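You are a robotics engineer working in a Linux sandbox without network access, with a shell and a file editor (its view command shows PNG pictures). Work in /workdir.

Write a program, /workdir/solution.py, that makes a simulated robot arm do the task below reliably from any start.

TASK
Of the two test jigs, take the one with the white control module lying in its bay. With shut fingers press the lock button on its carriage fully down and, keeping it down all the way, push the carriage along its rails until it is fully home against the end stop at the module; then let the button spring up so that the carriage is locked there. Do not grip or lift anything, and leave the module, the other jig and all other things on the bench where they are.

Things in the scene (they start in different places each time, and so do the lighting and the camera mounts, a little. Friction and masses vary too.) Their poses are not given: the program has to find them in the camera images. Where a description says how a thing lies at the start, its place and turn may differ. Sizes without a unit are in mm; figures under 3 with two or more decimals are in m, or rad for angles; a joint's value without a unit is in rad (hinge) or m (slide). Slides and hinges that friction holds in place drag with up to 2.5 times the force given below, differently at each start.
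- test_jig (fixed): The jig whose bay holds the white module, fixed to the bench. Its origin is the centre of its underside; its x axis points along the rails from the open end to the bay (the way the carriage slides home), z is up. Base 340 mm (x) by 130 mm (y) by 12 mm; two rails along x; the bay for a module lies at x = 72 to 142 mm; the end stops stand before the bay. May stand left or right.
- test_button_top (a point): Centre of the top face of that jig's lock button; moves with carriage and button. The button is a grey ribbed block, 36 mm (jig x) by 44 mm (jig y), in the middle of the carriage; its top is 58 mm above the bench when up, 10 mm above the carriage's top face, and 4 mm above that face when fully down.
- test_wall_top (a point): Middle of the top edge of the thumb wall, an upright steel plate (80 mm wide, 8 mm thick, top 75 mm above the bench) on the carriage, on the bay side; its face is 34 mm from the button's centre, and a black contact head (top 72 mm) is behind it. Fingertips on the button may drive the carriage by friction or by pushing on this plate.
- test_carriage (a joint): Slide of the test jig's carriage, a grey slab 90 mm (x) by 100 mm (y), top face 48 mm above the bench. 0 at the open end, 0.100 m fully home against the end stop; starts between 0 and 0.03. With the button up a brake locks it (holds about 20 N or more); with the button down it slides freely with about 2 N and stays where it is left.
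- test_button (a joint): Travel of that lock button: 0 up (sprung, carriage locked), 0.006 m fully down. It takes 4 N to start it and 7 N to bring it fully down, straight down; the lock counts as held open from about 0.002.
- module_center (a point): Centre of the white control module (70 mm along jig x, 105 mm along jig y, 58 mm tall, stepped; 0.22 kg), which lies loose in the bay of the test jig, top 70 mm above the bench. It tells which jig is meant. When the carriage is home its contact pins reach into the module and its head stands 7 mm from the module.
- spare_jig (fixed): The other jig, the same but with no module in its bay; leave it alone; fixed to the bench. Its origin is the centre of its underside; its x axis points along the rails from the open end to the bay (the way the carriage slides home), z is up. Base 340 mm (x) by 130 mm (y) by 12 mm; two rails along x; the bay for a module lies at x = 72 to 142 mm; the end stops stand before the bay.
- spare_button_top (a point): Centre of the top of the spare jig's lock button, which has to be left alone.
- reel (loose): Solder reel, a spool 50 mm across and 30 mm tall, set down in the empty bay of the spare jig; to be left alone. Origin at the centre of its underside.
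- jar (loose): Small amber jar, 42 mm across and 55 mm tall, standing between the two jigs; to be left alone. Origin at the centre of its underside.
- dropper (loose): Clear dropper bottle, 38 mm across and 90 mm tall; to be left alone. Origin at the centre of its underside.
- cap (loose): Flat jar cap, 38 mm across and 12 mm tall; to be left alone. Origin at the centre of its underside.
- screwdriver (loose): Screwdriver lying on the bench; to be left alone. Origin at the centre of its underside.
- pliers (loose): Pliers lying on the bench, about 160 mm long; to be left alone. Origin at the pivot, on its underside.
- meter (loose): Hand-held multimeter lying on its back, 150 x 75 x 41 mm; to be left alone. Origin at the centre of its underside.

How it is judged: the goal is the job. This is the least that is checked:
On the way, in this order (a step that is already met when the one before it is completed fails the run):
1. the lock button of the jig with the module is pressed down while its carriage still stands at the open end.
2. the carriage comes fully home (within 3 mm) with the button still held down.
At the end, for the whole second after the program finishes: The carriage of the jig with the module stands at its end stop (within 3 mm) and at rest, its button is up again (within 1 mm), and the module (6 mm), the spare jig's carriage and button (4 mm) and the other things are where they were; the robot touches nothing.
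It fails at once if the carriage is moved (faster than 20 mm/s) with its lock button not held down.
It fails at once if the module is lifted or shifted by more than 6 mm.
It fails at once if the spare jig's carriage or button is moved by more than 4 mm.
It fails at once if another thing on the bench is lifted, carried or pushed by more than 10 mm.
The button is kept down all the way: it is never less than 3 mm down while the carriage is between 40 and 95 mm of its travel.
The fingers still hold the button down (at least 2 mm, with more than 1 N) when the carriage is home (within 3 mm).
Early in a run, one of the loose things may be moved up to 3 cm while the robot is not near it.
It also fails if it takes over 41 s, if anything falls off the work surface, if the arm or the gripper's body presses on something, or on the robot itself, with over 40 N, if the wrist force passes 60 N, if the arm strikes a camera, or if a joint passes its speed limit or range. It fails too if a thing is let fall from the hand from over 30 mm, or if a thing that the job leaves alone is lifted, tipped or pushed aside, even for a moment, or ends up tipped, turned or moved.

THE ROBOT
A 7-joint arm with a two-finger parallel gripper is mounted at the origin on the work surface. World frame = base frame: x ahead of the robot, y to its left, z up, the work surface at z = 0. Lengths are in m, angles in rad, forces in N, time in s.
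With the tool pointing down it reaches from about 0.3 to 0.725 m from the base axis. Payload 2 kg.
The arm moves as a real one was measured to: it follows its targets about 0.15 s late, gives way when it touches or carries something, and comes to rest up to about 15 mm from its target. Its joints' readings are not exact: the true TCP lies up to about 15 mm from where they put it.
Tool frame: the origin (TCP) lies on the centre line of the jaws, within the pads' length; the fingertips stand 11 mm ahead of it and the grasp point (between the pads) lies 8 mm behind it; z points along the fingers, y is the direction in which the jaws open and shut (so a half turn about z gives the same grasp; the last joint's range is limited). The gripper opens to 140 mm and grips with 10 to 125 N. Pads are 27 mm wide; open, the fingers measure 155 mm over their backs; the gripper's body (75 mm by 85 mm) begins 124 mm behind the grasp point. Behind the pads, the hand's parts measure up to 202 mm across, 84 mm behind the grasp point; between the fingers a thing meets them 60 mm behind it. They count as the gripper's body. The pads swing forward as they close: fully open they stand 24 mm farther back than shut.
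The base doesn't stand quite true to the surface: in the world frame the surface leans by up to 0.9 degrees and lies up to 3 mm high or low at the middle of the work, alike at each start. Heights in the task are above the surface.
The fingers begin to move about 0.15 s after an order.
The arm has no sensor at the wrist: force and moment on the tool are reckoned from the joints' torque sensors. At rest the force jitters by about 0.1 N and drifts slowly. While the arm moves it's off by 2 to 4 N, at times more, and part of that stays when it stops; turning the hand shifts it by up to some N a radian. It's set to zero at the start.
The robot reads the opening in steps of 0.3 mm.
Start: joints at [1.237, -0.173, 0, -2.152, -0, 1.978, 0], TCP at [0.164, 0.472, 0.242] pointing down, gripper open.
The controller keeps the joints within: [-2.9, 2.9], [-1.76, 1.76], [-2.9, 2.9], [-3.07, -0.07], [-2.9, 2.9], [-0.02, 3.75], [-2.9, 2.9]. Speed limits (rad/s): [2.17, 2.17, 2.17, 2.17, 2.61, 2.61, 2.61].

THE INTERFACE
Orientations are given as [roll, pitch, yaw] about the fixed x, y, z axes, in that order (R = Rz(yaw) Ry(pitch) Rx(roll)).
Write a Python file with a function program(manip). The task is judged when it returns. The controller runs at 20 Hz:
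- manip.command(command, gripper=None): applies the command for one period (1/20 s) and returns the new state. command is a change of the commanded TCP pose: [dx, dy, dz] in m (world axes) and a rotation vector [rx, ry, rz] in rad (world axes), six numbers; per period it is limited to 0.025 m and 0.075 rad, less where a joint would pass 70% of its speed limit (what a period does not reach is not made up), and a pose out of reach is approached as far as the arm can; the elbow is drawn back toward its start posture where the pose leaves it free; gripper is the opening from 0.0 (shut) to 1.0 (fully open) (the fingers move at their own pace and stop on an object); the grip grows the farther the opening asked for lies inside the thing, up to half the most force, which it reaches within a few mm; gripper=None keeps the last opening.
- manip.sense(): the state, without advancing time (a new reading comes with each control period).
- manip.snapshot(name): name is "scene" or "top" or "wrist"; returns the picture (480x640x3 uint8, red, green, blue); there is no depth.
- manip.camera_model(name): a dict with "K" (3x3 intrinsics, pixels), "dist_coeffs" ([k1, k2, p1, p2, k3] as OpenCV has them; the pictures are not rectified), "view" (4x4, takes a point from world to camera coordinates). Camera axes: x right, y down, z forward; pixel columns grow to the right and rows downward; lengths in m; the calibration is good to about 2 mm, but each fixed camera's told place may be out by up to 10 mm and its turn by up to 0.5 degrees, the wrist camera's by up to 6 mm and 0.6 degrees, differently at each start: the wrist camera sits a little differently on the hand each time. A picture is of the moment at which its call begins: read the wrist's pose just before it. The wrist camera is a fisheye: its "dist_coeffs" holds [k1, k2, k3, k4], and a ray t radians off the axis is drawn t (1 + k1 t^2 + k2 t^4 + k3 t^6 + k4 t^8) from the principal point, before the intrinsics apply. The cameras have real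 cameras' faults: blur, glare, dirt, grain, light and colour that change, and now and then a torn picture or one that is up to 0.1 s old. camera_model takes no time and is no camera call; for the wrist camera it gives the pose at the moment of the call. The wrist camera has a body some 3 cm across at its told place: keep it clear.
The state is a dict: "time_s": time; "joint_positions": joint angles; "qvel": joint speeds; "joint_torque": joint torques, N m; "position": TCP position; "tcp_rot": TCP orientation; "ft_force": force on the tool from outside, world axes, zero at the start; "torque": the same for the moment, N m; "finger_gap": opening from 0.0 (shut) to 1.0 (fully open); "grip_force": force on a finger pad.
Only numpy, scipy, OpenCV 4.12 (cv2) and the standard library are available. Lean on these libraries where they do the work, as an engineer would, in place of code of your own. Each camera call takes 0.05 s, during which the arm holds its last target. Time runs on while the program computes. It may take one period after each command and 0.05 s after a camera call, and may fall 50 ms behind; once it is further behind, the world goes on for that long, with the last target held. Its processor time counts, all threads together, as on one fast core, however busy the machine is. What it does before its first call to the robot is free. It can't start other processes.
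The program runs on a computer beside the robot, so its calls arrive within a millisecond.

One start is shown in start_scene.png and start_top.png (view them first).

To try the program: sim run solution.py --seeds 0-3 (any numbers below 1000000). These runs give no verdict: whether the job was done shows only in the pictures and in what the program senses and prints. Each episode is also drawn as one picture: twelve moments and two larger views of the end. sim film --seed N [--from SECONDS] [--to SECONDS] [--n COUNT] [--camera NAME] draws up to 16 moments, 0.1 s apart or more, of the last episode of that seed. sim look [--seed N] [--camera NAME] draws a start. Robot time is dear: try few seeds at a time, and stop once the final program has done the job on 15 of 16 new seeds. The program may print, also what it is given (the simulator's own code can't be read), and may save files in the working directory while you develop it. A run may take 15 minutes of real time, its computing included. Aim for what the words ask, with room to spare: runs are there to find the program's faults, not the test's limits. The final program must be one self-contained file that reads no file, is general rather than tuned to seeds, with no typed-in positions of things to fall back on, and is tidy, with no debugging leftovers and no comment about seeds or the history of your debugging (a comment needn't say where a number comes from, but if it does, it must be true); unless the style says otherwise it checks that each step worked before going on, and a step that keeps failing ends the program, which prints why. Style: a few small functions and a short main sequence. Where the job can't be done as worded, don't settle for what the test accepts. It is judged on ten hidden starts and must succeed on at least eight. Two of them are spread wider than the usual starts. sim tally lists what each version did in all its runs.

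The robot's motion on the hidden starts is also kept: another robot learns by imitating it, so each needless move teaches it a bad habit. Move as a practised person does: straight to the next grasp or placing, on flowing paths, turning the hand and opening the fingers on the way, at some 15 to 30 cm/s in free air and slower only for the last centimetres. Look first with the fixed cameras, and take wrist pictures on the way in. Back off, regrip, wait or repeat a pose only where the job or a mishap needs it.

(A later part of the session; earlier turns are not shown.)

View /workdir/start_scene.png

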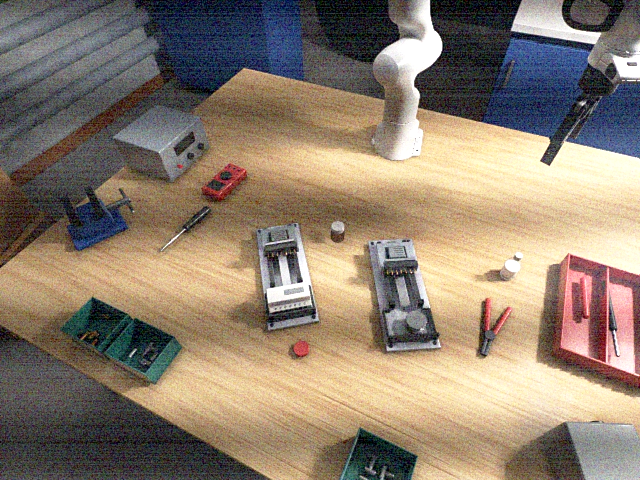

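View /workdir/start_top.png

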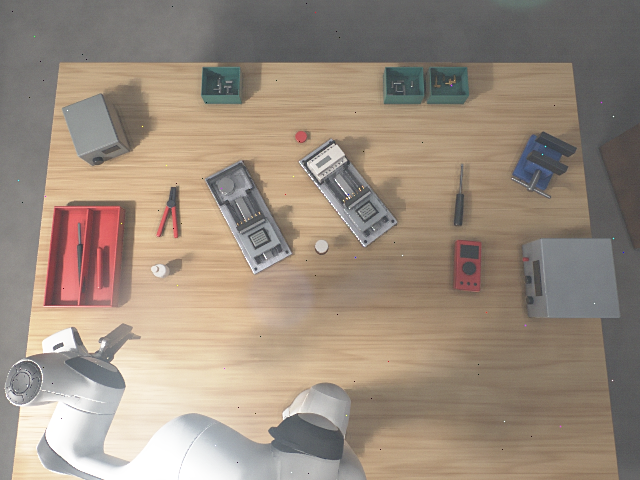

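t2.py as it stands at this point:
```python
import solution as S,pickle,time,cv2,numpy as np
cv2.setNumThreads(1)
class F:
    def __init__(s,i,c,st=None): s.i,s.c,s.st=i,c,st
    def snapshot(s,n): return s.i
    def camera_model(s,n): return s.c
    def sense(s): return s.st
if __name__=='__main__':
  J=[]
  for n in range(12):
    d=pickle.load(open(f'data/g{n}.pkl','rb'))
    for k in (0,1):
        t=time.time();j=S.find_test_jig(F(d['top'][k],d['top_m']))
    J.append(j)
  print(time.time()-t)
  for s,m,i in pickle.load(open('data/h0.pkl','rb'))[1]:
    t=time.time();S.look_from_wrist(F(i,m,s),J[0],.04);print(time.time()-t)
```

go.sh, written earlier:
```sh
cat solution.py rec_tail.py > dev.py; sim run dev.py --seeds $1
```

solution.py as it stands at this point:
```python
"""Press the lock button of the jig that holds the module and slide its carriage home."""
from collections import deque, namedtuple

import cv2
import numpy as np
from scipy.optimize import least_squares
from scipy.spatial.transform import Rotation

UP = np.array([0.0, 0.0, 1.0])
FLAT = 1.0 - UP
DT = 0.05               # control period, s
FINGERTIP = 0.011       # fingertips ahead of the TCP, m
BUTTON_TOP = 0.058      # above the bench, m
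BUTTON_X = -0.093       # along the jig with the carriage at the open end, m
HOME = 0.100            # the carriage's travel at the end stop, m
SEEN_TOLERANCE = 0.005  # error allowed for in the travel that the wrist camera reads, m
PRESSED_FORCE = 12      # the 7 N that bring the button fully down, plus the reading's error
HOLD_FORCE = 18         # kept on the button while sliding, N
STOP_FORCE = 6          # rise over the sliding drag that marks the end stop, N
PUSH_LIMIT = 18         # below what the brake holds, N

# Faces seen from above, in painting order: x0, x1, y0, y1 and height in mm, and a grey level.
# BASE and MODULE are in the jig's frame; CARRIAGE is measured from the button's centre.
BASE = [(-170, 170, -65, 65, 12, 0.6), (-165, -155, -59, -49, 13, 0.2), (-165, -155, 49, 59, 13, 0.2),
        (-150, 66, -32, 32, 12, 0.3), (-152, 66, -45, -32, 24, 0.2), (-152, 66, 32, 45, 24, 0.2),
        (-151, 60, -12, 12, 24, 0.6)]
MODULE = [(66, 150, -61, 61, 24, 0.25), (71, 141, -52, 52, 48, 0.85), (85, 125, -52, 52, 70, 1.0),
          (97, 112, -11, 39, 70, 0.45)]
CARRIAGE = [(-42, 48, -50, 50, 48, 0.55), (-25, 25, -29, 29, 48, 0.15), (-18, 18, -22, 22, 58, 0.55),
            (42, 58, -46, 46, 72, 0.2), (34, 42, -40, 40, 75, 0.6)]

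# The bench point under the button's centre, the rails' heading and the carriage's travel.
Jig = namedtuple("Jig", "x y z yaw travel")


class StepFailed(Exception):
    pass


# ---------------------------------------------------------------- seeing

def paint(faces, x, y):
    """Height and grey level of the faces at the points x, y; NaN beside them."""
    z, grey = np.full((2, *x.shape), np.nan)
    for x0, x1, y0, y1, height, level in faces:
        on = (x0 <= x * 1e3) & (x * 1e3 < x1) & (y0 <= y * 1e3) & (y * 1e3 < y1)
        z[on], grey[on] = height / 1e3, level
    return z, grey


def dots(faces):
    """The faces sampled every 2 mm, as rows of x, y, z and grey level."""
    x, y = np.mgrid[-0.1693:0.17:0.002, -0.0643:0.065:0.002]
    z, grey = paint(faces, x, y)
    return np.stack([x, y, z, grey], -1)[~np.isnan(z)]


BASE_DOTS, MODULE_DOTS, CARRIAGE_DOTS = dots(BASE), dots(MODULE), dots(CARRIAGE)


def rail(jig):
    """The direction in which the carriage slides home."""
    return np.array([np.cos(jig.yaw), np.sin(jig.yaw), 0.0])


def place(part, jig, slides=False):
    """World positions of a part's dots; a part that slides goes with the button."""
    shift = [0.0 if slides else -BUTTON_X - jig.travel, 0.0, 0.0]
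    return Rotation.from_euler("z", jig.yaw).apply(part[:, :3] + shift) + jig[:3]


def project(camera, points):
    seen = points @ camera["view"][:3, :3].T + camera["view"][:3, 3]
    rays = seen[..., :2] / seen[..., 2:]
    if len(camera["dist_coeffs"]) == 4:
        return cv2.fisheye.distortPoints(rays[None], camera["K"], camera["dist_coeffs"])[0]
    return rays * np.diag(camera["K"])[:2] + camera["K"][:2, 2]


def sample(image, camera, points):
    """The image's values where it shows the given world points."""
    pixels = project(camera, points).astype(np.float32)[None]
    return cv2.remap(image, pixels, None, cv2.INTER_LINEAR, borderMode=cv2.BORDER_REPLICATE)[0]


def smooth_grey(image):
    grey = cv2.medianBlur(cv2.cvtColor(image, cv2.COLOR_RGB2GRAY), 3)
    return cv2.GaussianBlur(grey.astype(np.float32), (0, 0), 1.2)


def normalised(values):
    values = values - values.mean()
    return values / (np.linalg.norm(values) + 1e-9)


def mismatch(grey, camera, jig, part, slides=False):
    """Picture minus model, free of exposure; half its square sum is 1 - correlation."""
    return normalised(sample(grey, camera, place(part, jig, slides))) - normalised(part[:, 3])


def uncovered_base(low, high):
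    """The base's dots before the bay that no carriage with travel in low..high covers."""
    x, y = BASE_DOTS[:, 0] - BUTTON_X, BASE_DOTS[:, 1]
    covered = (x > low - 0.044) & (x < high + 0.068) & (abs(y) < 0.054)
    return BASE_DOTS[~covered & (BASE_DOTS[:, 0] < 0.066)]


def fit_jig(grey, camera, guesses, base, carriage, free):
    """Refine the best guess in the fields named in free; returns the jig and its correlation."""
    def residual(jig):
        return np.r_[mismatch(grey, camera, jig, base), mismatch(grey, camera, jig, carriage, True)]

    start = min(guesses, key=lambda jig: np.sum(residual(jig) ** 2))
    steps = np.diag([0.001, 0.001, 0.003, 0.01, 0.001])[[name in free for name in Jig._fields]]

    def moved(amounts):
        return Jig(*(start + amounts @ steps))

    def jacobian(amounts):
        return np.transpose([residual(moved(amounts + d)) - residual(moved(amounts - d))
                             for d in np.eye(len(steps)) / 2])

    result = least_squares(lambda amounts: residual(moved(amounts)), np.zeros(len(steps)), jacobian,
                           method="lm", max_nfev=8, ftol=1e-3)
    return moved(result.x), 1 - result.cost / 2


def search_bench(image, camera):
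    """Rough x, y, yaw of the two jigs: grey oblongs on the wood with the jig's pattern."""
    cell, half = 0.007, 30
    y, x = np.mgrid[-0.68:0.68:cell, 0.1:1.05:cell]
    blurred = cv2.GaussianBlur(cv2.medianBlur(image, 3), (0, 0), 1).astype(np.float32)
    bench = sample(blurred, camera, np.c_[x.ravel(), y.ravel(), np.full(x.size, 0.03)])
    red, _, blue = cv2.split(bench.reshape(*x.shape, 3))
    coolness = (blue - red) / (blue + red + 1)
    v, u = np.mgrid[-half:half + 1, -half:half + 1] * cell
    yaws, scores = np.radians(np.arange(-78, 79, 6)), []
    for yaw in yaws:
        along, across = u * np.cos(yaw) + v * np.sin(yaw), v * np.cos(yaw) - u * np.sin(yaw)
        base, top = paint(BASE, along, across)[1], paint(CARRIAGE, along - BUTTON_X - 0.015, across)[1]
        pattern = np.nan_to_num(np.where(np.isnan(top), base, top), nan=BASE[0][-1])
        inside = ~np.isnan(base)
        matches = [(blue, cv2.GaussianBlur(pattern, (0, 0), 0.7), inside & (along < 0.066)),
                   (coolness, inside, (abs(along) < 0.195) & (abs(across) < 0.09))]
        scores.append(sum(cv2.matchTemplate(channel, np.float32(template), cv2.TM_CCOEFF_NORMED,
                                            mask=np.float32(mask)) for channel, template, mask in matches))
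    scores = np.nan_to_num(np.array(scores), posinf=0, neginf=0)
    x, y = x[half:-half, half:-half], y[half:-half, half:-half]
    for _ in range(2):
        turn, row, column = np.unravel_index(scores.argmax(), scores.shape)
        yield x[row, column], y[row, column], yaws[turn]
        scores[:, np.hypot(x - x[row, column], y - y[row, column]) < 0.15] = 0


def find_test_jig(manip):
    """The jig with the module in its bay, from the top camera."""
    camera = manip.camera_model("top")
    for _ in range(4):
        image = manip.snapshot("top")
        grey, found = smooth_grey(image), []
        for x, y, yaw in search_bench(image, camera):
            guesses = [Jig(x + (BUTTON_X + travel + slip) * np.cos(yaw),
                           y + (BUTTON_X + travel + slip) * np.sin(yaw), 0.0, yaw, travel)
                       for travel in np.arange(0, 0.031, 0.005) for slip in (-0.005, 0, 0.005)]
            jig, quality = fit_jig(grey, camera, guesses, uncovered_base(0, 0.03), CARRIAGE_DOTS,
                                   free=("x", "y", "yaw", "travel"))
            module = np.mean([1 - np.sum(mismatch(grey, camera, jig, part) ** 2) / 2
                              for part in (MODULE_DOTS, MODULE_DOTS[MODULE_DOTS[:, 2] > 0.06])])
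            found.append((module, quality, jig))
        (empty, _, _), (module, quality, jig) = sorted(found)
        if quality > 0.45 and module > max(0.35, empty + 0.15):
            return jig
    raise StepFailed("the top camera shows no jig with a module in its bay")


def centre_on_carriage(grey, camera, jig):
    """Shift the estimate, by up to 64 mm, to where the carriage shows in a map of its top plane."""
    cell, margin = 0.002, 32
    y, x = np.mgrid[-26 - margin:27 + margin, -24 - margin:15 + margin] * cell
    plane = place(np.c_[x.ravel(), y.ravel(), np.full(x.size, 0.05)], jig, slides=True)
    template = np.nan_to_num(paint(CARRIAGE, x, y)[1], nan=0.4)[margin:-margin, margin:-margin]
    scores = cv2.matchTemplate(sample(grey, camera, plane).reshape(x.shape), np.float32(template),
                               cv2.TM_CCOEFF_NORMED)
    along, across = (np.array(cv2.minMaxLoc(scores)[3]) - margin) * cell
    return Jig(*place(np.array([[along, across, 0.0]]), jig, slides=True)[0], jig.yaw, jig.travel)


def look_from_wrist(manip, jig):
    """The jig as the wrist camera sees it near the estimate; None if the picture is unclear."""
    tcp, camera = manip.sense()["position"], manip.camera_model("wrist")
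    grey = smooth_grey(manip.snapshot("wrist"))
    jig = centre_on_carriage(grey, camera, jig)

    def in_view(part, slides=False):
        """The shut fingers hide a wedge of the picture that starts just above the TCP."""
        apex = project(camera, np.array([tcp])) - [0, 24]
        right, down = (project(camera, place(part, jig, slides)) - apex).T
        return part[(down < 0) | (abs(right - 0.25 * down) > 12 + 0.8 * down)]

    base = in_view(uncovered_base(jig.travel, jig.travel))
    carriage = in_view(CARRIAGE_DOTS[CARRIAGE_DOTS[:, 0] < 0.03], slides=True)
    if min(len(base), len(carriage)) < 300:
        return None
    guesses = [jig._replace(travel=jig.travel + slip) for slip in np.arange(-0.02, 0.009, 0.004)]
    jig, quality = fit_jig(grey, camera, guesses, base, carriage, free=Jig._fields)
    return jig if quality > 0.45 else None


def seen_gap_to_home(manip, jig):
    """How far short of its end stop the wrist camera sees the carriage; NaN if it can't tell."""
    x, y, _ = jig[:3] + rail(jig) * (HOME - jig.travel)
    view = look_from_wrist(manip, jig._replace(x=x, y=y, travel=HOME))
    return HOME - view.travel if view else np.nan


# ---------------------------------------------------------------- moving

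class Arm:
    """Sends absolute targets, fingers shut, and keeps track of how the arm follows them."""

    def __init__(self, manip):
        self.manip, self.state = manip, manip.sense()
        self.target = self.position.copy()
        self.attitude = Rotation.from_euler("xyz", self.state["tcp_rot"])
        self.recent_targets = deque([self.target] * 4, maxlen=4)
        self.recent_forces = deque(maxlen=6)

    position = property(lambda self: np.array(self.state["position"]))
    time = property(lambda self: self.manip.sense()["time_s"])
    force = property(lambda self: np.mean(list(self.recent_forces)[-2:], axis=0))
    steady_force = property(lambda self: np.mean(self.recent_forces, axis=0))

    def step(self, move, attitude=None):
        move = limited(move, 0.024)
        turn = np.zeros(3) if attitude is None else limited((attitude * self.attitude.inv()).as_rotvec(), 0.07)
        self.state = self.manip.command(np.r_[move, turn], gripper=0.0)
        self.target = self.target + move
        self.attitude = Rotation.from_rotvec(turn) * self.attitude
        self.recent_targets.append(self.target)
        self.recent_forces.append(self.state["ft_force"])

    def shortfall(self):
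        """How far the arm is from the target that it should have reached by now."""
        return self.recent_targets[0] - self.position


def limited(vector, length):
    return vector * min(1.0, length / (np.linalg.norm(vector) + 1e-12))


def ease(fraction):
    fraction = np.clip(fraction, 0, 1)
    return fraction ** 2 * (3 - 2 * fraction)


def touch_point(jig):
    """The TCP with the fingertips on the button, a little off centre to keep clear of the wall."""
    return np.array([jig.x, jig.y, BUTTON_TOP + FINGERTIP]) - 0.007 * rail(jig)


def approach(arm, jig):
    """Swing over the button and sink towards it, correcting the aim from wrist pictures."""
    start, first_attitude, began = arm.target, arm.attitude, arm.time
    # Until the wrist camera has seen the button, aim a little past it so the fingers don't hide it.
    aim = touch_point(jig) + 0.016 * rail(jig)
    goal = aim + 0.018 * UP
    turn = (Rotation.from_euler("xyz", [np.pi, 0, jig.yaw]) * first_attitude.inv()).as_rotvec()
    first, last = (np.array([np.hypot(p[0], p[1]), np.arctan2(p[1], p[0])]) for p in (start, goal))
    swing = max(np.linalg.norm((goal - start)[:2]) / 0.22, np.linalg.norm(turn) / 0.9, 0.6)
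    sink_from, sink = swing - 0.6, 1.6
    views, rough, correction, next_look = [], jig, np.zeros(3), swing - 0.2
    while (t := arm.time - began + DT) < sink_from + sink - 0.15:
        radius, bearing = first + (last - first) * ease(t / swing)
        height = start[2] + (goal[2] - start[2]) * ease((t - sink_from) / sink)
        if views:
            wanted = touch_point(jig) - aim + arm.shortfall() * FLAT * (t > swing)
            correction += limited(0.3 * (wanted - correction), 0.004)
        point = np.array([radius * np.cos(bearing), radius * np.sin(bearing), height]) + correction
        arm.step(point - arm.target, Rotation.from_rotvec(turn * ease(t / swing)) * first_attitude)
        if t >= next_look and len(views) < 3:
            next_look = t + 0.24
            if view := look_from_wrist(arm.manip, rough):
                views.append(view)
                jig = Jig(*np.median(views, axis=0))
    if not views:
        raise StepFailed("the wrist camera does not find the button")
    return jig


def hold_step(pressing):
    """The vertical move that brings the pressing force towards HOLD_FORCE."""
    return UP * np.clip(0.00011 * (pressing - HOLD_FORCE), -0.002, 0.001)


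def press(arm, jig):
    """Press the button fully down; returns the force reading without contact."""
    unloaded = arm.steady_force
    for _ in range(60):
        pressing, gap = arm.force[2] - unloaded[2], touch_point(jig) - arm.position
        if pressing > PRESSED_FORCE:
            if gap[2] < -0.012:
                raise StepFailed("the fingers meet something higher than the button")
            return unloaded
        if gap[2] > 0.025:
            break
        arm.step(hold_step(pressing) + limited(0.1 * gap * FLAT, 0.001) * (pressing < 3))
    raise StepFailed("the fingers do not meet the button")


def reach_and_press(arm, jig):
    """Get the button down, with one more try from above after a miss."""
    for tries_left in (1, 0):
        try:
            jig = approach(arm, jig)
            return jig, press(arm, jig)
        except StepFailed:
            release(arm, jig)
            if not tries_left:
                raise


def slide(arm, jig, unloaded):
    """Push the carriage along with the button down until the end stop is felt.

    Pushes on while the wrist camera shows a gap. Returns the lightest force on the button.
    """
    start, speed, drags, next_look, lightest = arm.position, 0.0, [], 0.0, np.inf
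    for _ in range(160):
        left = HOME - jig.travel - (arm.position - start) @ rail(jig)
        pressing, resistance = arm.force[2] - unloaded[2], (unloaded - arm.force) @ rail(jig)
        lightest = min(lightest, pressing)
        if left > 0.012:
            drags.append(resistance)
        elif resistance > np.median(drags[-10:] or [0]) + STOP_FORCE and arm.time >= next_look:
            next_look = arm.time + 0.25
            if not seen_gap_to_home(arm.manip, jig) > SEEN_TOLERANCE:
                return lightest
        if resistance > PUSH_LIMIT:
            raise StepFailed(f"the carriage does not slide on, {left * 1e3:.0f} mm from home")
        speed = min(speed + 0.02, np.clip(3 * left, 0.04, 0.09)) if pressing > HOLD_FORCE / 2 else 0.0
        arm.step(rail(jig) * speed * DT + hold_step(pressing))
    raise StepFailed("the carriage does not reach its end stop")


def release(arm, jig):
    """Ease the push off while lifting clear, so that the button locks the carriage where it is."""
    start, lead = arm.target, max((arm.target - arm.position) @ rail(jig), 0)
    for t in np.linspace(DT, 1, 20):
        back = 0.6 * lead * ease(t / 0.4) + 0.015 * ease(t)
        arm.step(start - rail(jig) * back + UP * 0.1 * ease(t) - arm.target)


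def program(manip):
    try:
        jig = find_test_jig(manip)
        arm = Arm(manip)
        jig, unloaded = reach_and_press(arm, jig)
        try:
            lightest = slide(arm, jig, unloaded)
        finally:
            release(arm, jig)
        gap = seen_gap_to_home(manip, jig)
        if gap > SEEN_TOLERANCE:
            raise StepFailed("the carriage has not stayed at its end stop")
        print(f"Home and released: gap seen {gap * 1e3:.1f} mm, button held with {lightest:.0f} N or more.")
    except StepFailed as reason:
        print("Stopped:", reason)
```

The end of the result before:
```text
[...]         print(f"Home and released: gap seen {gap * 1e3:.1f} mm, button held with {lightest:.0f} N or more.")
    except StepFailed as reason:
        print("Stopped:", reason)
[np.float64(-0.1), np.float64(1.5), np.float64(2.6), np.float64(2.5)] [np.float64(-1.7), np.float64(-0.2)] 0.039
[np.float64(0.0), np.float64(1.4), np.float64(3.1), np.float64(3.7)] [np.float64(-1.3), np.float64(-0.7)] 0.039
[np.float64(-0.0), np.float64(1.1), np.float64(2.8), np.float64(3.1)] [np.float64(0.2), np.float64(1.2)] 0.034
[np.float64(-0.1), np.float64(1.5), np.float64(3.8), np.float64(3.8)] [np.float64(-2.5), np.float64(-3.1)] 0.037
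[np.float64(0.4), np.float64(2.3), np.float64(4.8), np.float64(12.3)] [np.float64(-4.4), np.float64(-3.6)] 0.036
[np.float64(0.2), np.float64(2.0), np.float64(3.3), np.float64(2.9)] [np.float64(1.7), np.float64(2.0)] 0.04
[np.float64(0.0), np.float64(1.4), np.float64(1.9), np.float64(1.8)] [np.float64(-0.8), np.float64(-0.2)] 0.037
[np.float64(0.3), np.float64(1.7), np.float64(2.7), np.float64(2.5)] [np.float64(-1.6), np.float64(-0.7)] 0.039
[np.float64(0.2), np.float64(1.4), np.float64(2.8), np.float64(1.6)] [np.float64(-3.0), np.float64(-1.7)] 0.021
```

```bash
cd /workdir; cat > ed.py <<'E'
s=open('solution.py').read()
def rep(a,b):
    global s
    assert a in s,a
    s=s.replace(a,b)
rep('''    seen = points @ camera["view"][:3, :3].T + camera["view"][:3, 3]
    rays = seen[..., :2] / seen[..., 2:]
    if len(camera["dist_coeffs"]) == 4:
        return cv2.fisheye.distortPoints(rays[None], camera["K"], camera["dist_coeffs"])[0]
    return rays * np.diag(camera["K"])[:2] + camera["K"][:2, 2]
''','''    """Pixels of world points; the fisheye is the camera with four distortion coefficients."""
    seen = points @ camera["view"][:3, :3].T + camera["view"][:3, 3]
    lens = camera["K"], camera["dist_coeffs"]
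    if len(camera["dist_coeffs"]) == 4:
        return cv2.fisheye.distortPoints((seen[:, :2] / seen[:, 2:])[None], *lens)[0]
    return cv2.projectPoints(seen, np.zeros(3), np.zeros(3), *lens)[0][:, 0]
''')
rep('''        self.state = self.manip.command(np.r_[move, turn], gripper=0.0)
''','''        before, self.state = self.position, self.manip.command(np.r_[move, turn], gripper=0.0)
        self.velocity = (self.position - before) / DT
''')
rep('''        self.target = self.position.copy()
''','''        self.target, self.velocity = self.position, np.zeros(3)
''')
rep('''        if left > 0.012:
            drags.append(resistance)
        elif resistance > np.median(drags[-10:] or [0]) + STOP_FORCE and arm.time >= next_look:
''','''        stalled = arm.velocity @ rail(jig) < 0.012
        if left > 0.012:
            drags.append(resistance)
        elif stalled and resistance > np.median(drags[-10:] or [0]) + STOP_FORCE and arm.time >= next_look:
''')
open('solution.py','w').write(s)
E
python3 ed.py; OMP_NUM_THREADS=1 python3 t2.py && sim run solution.py --seeds 100-107
```

```text
0.4039485454559326
Traceback (most recent call last):
  File "/workdir/t2.py", line 17, in <module>
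    t=time.time();S.look_from_wrist(F(i,m,s),J[0],.04);print(time.time()-t)
                  ~~~~~~~~~~~~~~~~~^^^^^^^^^^^^^^^^^^^
TypeError: look_from_wrist() takes 2 positional arguments but 3 were given
```

```bash
cd /workdir; sim run solution.py --seeds 100-107
```

```text
seed 100: ran (8.4 s, 0.3 s of it while the program computed)
  peaks (forces smoothed over 0.04 s; joint_speed as a share of its limit): {'wrist_N': 23.09, 'joint_speed': 0.25}
  printed:
    Home and released: gap seen 1.6 mm, button held with 12 N or more.
seed 101: ran (9.64 s, 0.24 s of it while the program computed)
  peaks (forces smoothed over 0.04 s; joint_speed as a share of its limit): {'wrist_N': 22.66, 'joint_speed': 0.21}
  printed:
    Home and released: gap seen -1.5 mm, button held with 11 N or more.
seed 102: ran (8.36 s, 0.46 s of it while the program computed)
  peaks (forces smoothed over 0.04 s; joint_speed as a share of its limit): {'wrist_N': 22.63, 'joint_speed': 0.21}
  printed:
    Home and released: gap seen -0.6 mm, button held with 11 N or more.
seed 103: ran (10.47 s, 0.47 s of it while the program computed)
  peaks (forces smoothed over 0.04 s; joint_speed as a share of its limit): {'wrist_N': 22.97, 'joint_speed': 0.23}
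  printed:
    Home and released: gap seen -2.2 mm, button held with 11 N or more.
seed 104: ran (8.08 s, 0.23 s of it while the program computed)
  peaks (forces smoothed over 0.04 s; joint_speed as a share of its limit): {'wrist_N': 23.51, 'joint_speed': 0.2}
  printed:
    Home and released: gap seen -2.4 mm, button held with 12 N or more.
seed 105: ran (8.63 s, 0.38 s of it while the program computed)
  peaks (forces smoothed over 0.04 s; joint_speed as a share of its limit): {'wrist_N': 23.58, 'joint_speed': 0.19}
  printed:
    Home and released: gap seen -1.9 mm, button held with 12 N or more.
seed 106: ran (9.54 s, 0.24 s of it while the program computed)
  peaks (forces smoothed over 0.04 s; joint_speed as a share of its limit): {'wrist_N': 24.71, 'joint_speed': 0.23}
  printed:
    Home and released: gap seen -4.9 mm, button held with 12 N or more.
seed 107: ran (8.26 s, 0.26 s of it while the program computed)
  peaks (forces smoothed over 0.04 s; joint_speed as a share of its limit): {'wrist_N': 24.3, 'joint_speed': 0.19}
  printed:
    Home and released: gap seen 0.6 mm, button held with 11 N or more.
seed 100 drawn, picture: /workdir/pics/film_30_100.png
seed 101 drawn, picture: /workdir/pics/film_30_101.png
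seed 102 drawn, picture: /workdir/pics/film_30_102.png
seed 103 drawn, picture: /workdir/pics/film_30_103.png
seed 104 drawn, picture: /workdir/pics/film_30_104.png
seed 105 drawn, picture: /workdir/pics/film_30_105.png
seed 106 drawn, picture: /workdir/pics/film_30_106.png
seed 107 drawn, picture: /workdir/pics/film_30_107.png
8 run
```

```bash
cd /workdir; cat > ends.py <<'E'
import sys,cv2,numpy as np
o=[]
for f in sys.argv[1:]:
    a=cv2.imread(f);w=cv2.resize(a[675+120:675+300,220:400],None,fx=2,fy=2,interpolation=cv2.INTER_CUBIC)
    w=cv2.convertScaleAbs(w,alpha=150/w.mean())
    o.append(np.hstack([w,cv2.resize(a[675+70:675+330,700:1100],(554,360))]))
cv2.imwrite('m.png',np.vstack([np.hstack(o[i:i+2]) for i in range(0,len(o),2)]))
E
python3 ends.py pics/film_30_10?.png
```

View /workdir/m.png

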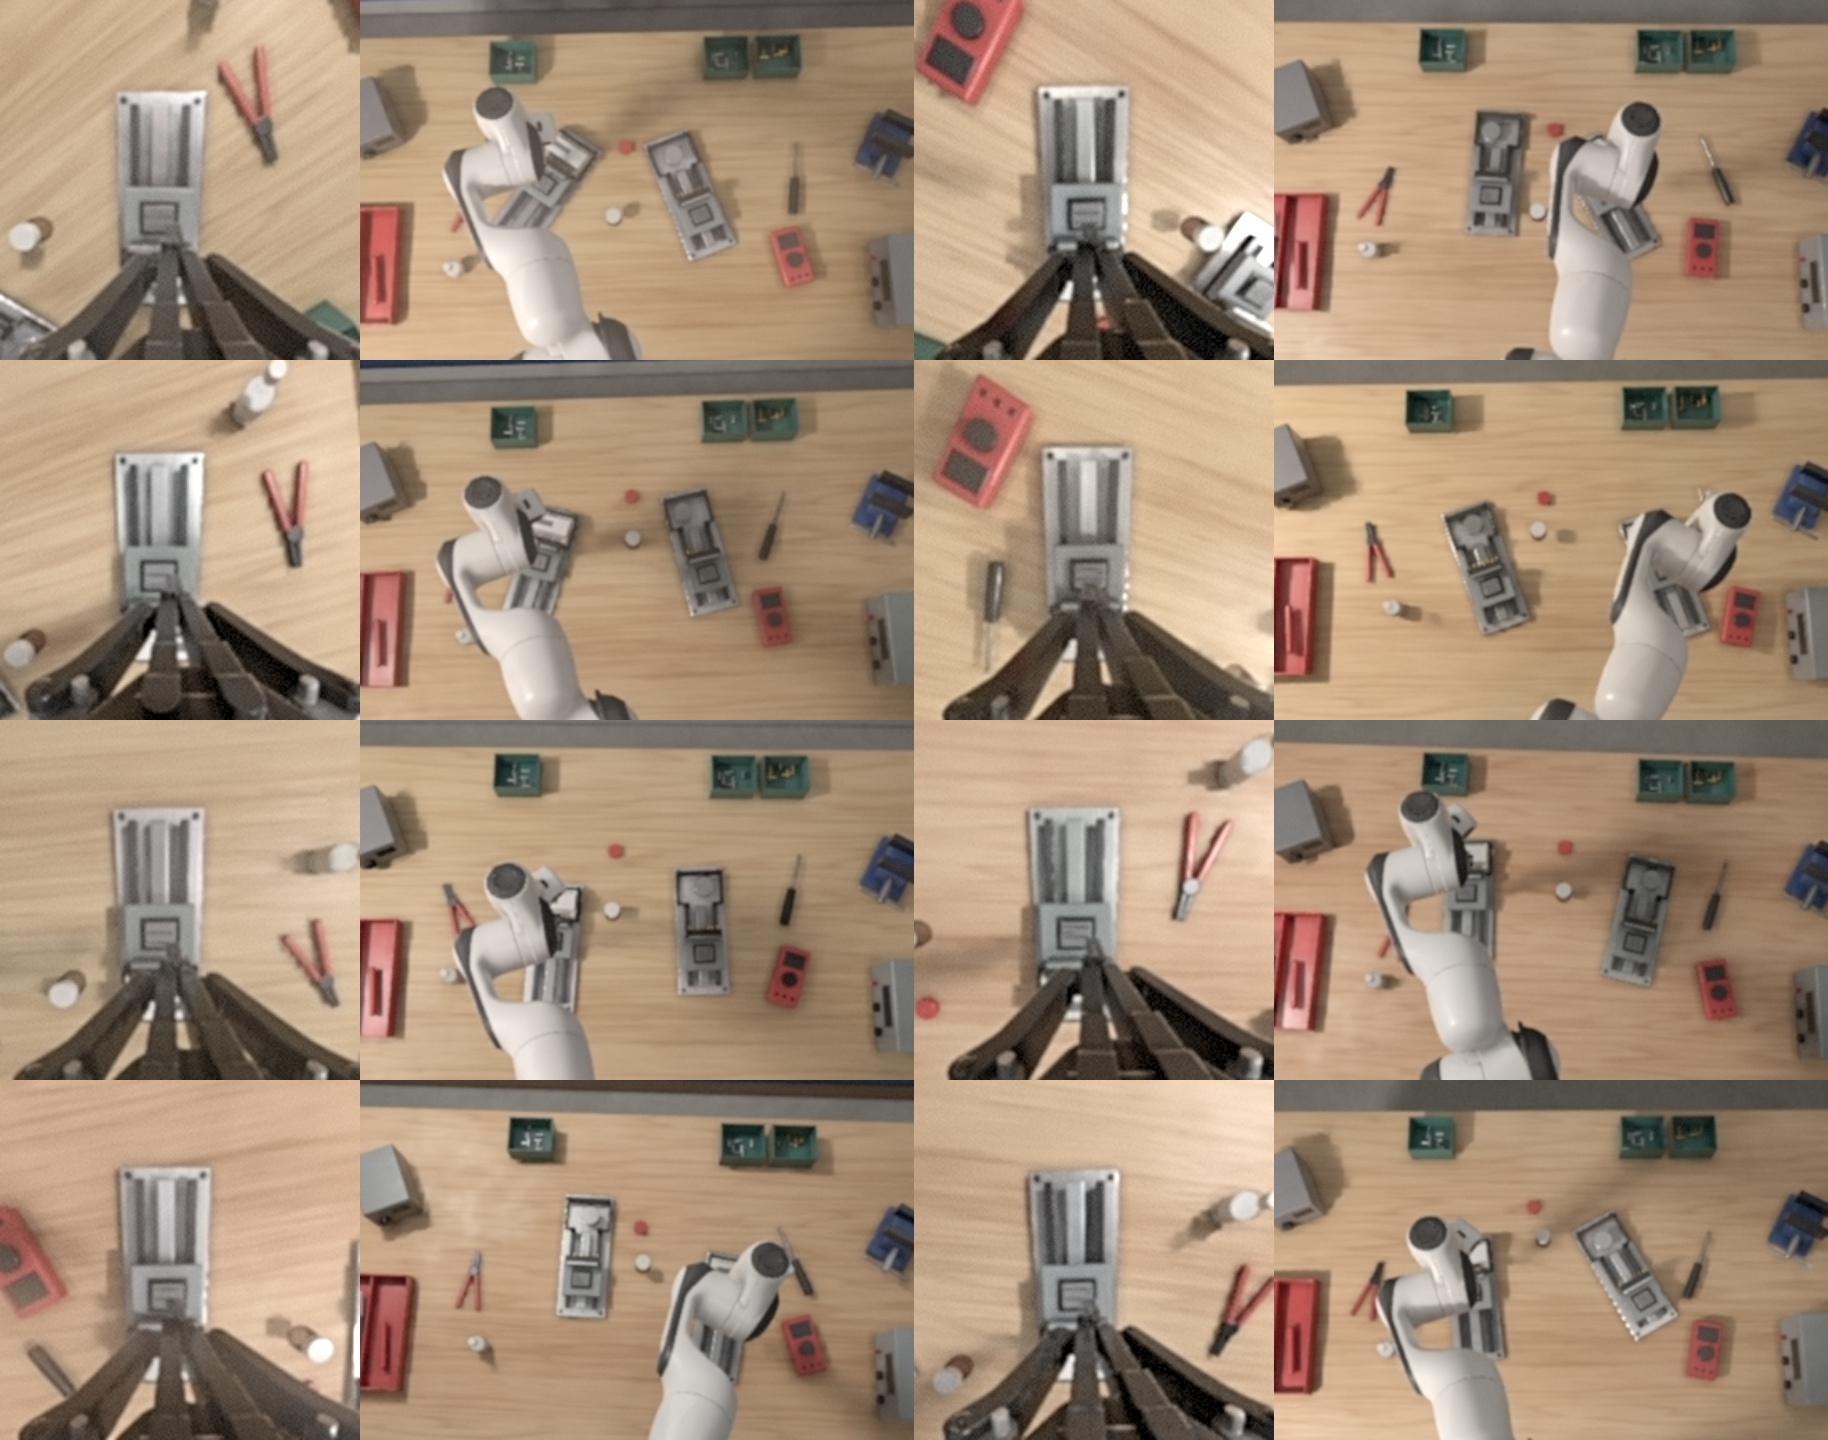

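```bash
cd /workdir; sim run solution.py --seeds 108-115 | grep -v printed; python3 ends.py $(ls pics/film_*_10[89].png pics/film_*_11[0-5].png); sim film --seed 100 --from 3.2 --to 7 --n 12 --camera wrist; sim tally | tail -20
```

View /workdir/m.png

```text
seed 108: ran (8.05 s, 0.4 s of it while the program computed)
  peaks (forces smoothed over 0.04 s; joint_speed as a share of its limit): {'wrist_N': 23.68, 'joint_speed': 0.19}
    Home and released: gap seen -4.0 mm, button held with 11 N or more.
seed 109: ran (9.95 s, 0.3 s of it while the program computed)
  peaks (forces smoothed over 0.04 s; joint_speed as a share of its limit): {'wrist_N': 23.39, 'joint_speed': 0.23}
    Home and released: gap seen -3.2 mm, button held with 13 N or more.
seed 110: ran (9.79 s, 0.34 s of it while the program computed)
  peaks (forces smoothed over 0.04 s; joint_speed as a share of its limit): {'wrist_N': 23.97, 'joint_speed': 0.22}
    Home and released: gap seen -1.9 mm, button held with 12 N or more.
seed 111: ran (8.17 s, 0.47 s of it while the program computed)
  peaks (forces smoothed over 0.04 s; joint_speed as a share of its limit): {'wrist_N': 25.01, 'joint_speed': 0.19}
    Home and released: gap seen -3.6 mm, button held with 11 N or more.
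seed 112: ran (7.89 s, 0.34 s of it while the program computed)
  peaks (forces smoothed over 0.04 s; joint_speed as a share of its limit): {'wrist_N': 22.86, 'joint_speed': 0.26}
    Home and released: gap seen -0.0 mm, button held with 12 N or more.
seed 113: ran (8.55 s, 0.3 s of it while the program computed)
  peaks (forces smoothed over 0.04 s; joint_speed as a share of its limit): {'wrist_N': 23.77, 'joint_speed': 0.2}
    Home and released: gap seen -3.9 mm, button held with 12 N or more.
seed 114: ran (9.86 s, 0.46 s of it while the program computed)
  peaks (forces smoothed over 0.04 s; joint_speed as a share of its limit): {'wrist_N': 25.02, 'joint_speed': 0.21}
    Home and released: gap seen -2.0 mm, button held with 12 N or more.
seed 115: ran (9.51 s, 0.26 s of it while the program computed)
  peaks (forces smoothed over 0.04 s; joint_speed as a share of its limit): {'wrist_N': 23.8, 'joint_speed': 0.22}
    Home and released: gap seen -4.5 mm, button held with 12 N or more.
seed 108 drawn, picture: /workdir/pics/film_38_108.png
seed 109 drawn, picture: /workdir/pics/film_38_109.png
seed 110 drawn, picture: /workdir/pics/film_38_110.png
seed 111 drawn, picture: /workdir/pics/film_38_111.png
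seed 112 drawn, picture: /workdir/pics/film_38_112.png
seed 113 drawn, picture: /workdir/pics/film_38_113.png
seed 114 drawn, picture: /workdir/pics/film_38_114.png
seed 115 drawn, picture: /workdir/pics/film_38_115.png
8 run
picture: /workdir/pics/part_0_100.png
version 1, grab.py: 1 runs, on seeds 0; peak wrist force 0 N, highest fall 0 mm, largest shift of a thing to be left alone 0 mm
version 2, grab.py: 11 runs, on seeds 1-11; peak wrist force 0 N, highest fall 0 mm, largest shift of a thing to be left alone 0 mm
version 3, hover.py: 1 runs, on seeds 0; peak wrist force 2 N, highest fall 0 mm, largest shift of a thing to be left alone 0 mm
version 4, dev.py: 1 runs, on seeds 0; peak wrist force 20 N, highest fall 0 mm, largest shift of a thing to be left alone 0 mm
version 5, dev.py: 5 runs, on seeds 3-7; peak wrist force 24 N, highest fall 0 mm, largest shift of a thing to be left alone 0 mm
version 6, dev.py: 3 runs, on seeds 9-11; peak wrist force 24 N, highest fall 0 mm, largest shift of a thing to be left alone 0 mm
version 7, solution.py as it stands: 16 runs, on seeds 100-115; peak wrist force 25 N, highest fall 0 mm, largest shift of a thing to be left alone 0 mm
```

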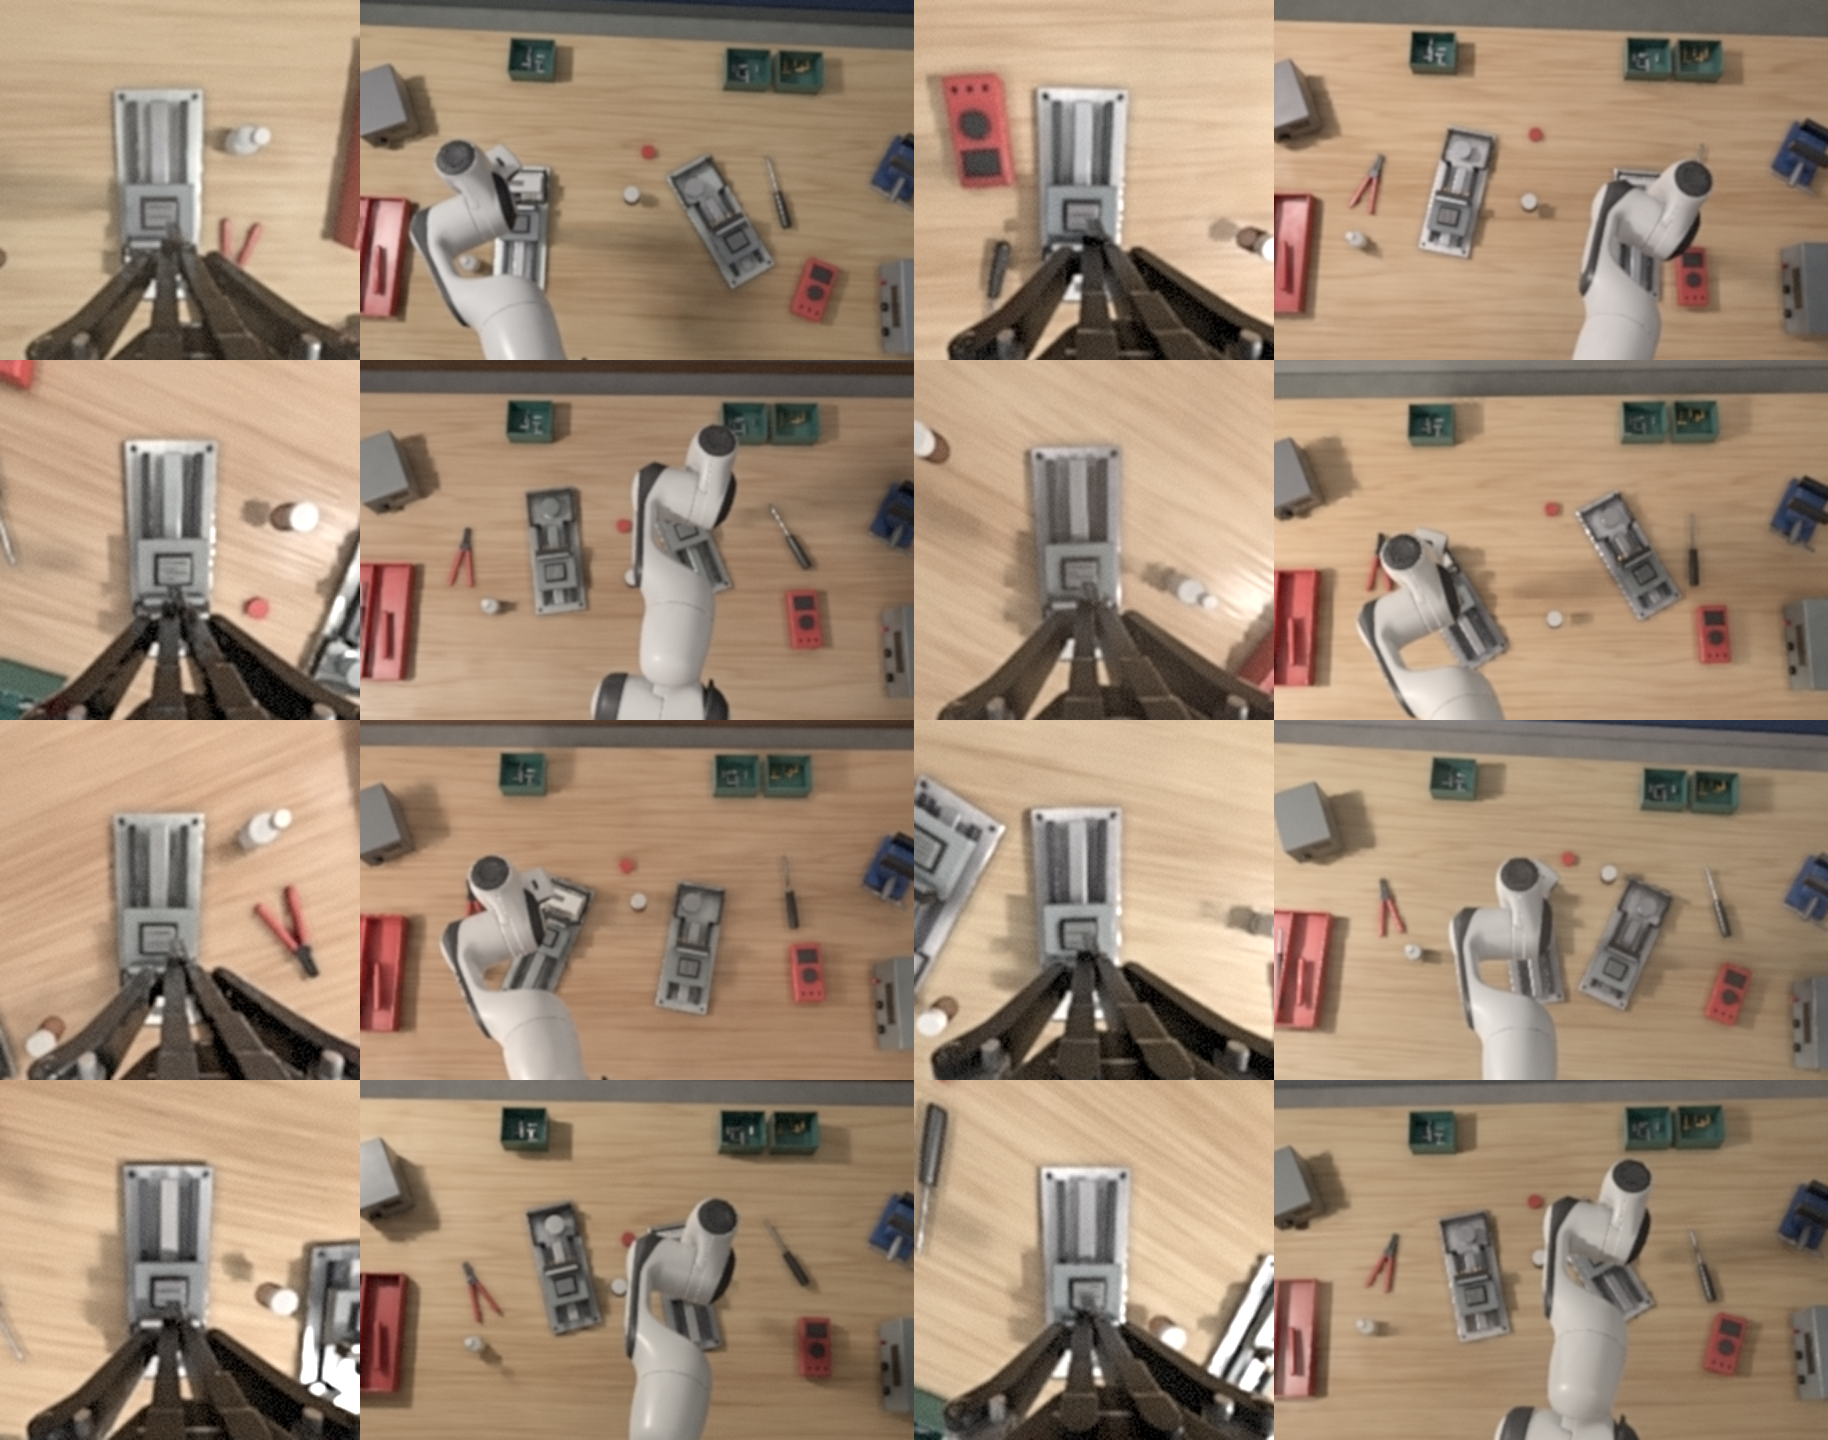

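View /workdir/pics/part_0_100.png

```bash
cd /workdir; mkdir -p scratch; mv dev.py ed.py ends.py go.sh grab.py hover.py lg.py per.py rec_tail.py t?.py v.py v2.py wp.py m.png z.png data scratch/; ls
```

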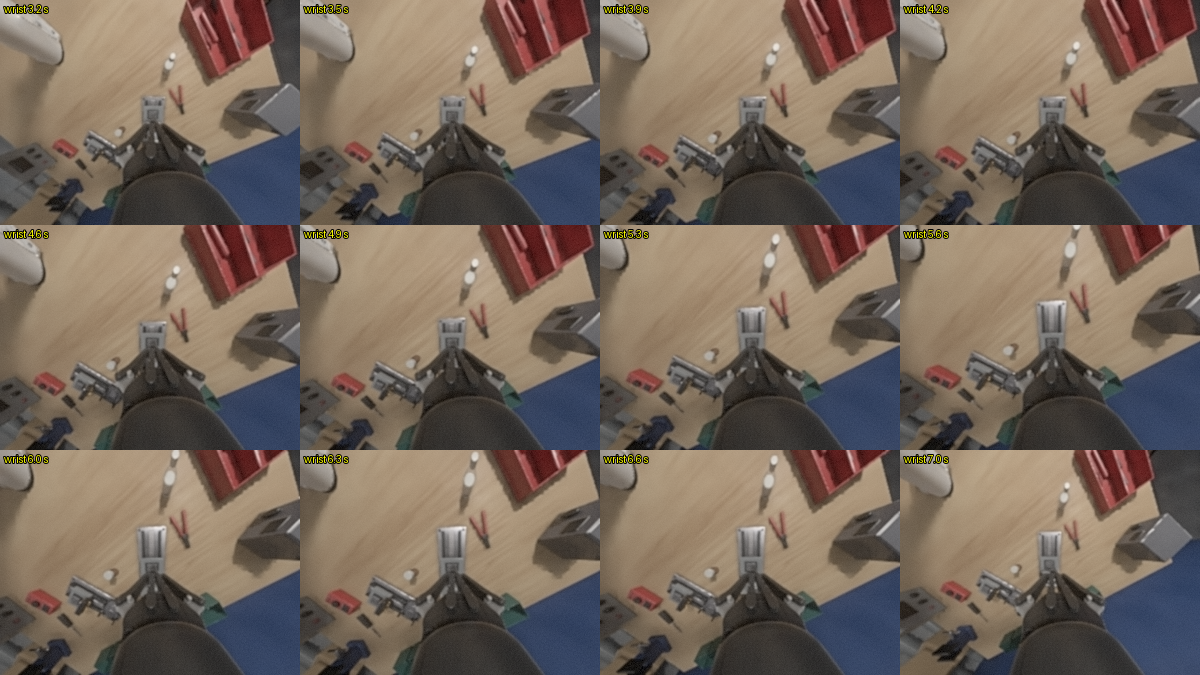

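```text
pics
scratch
solution.py
start_scene.png
start_top.png
```

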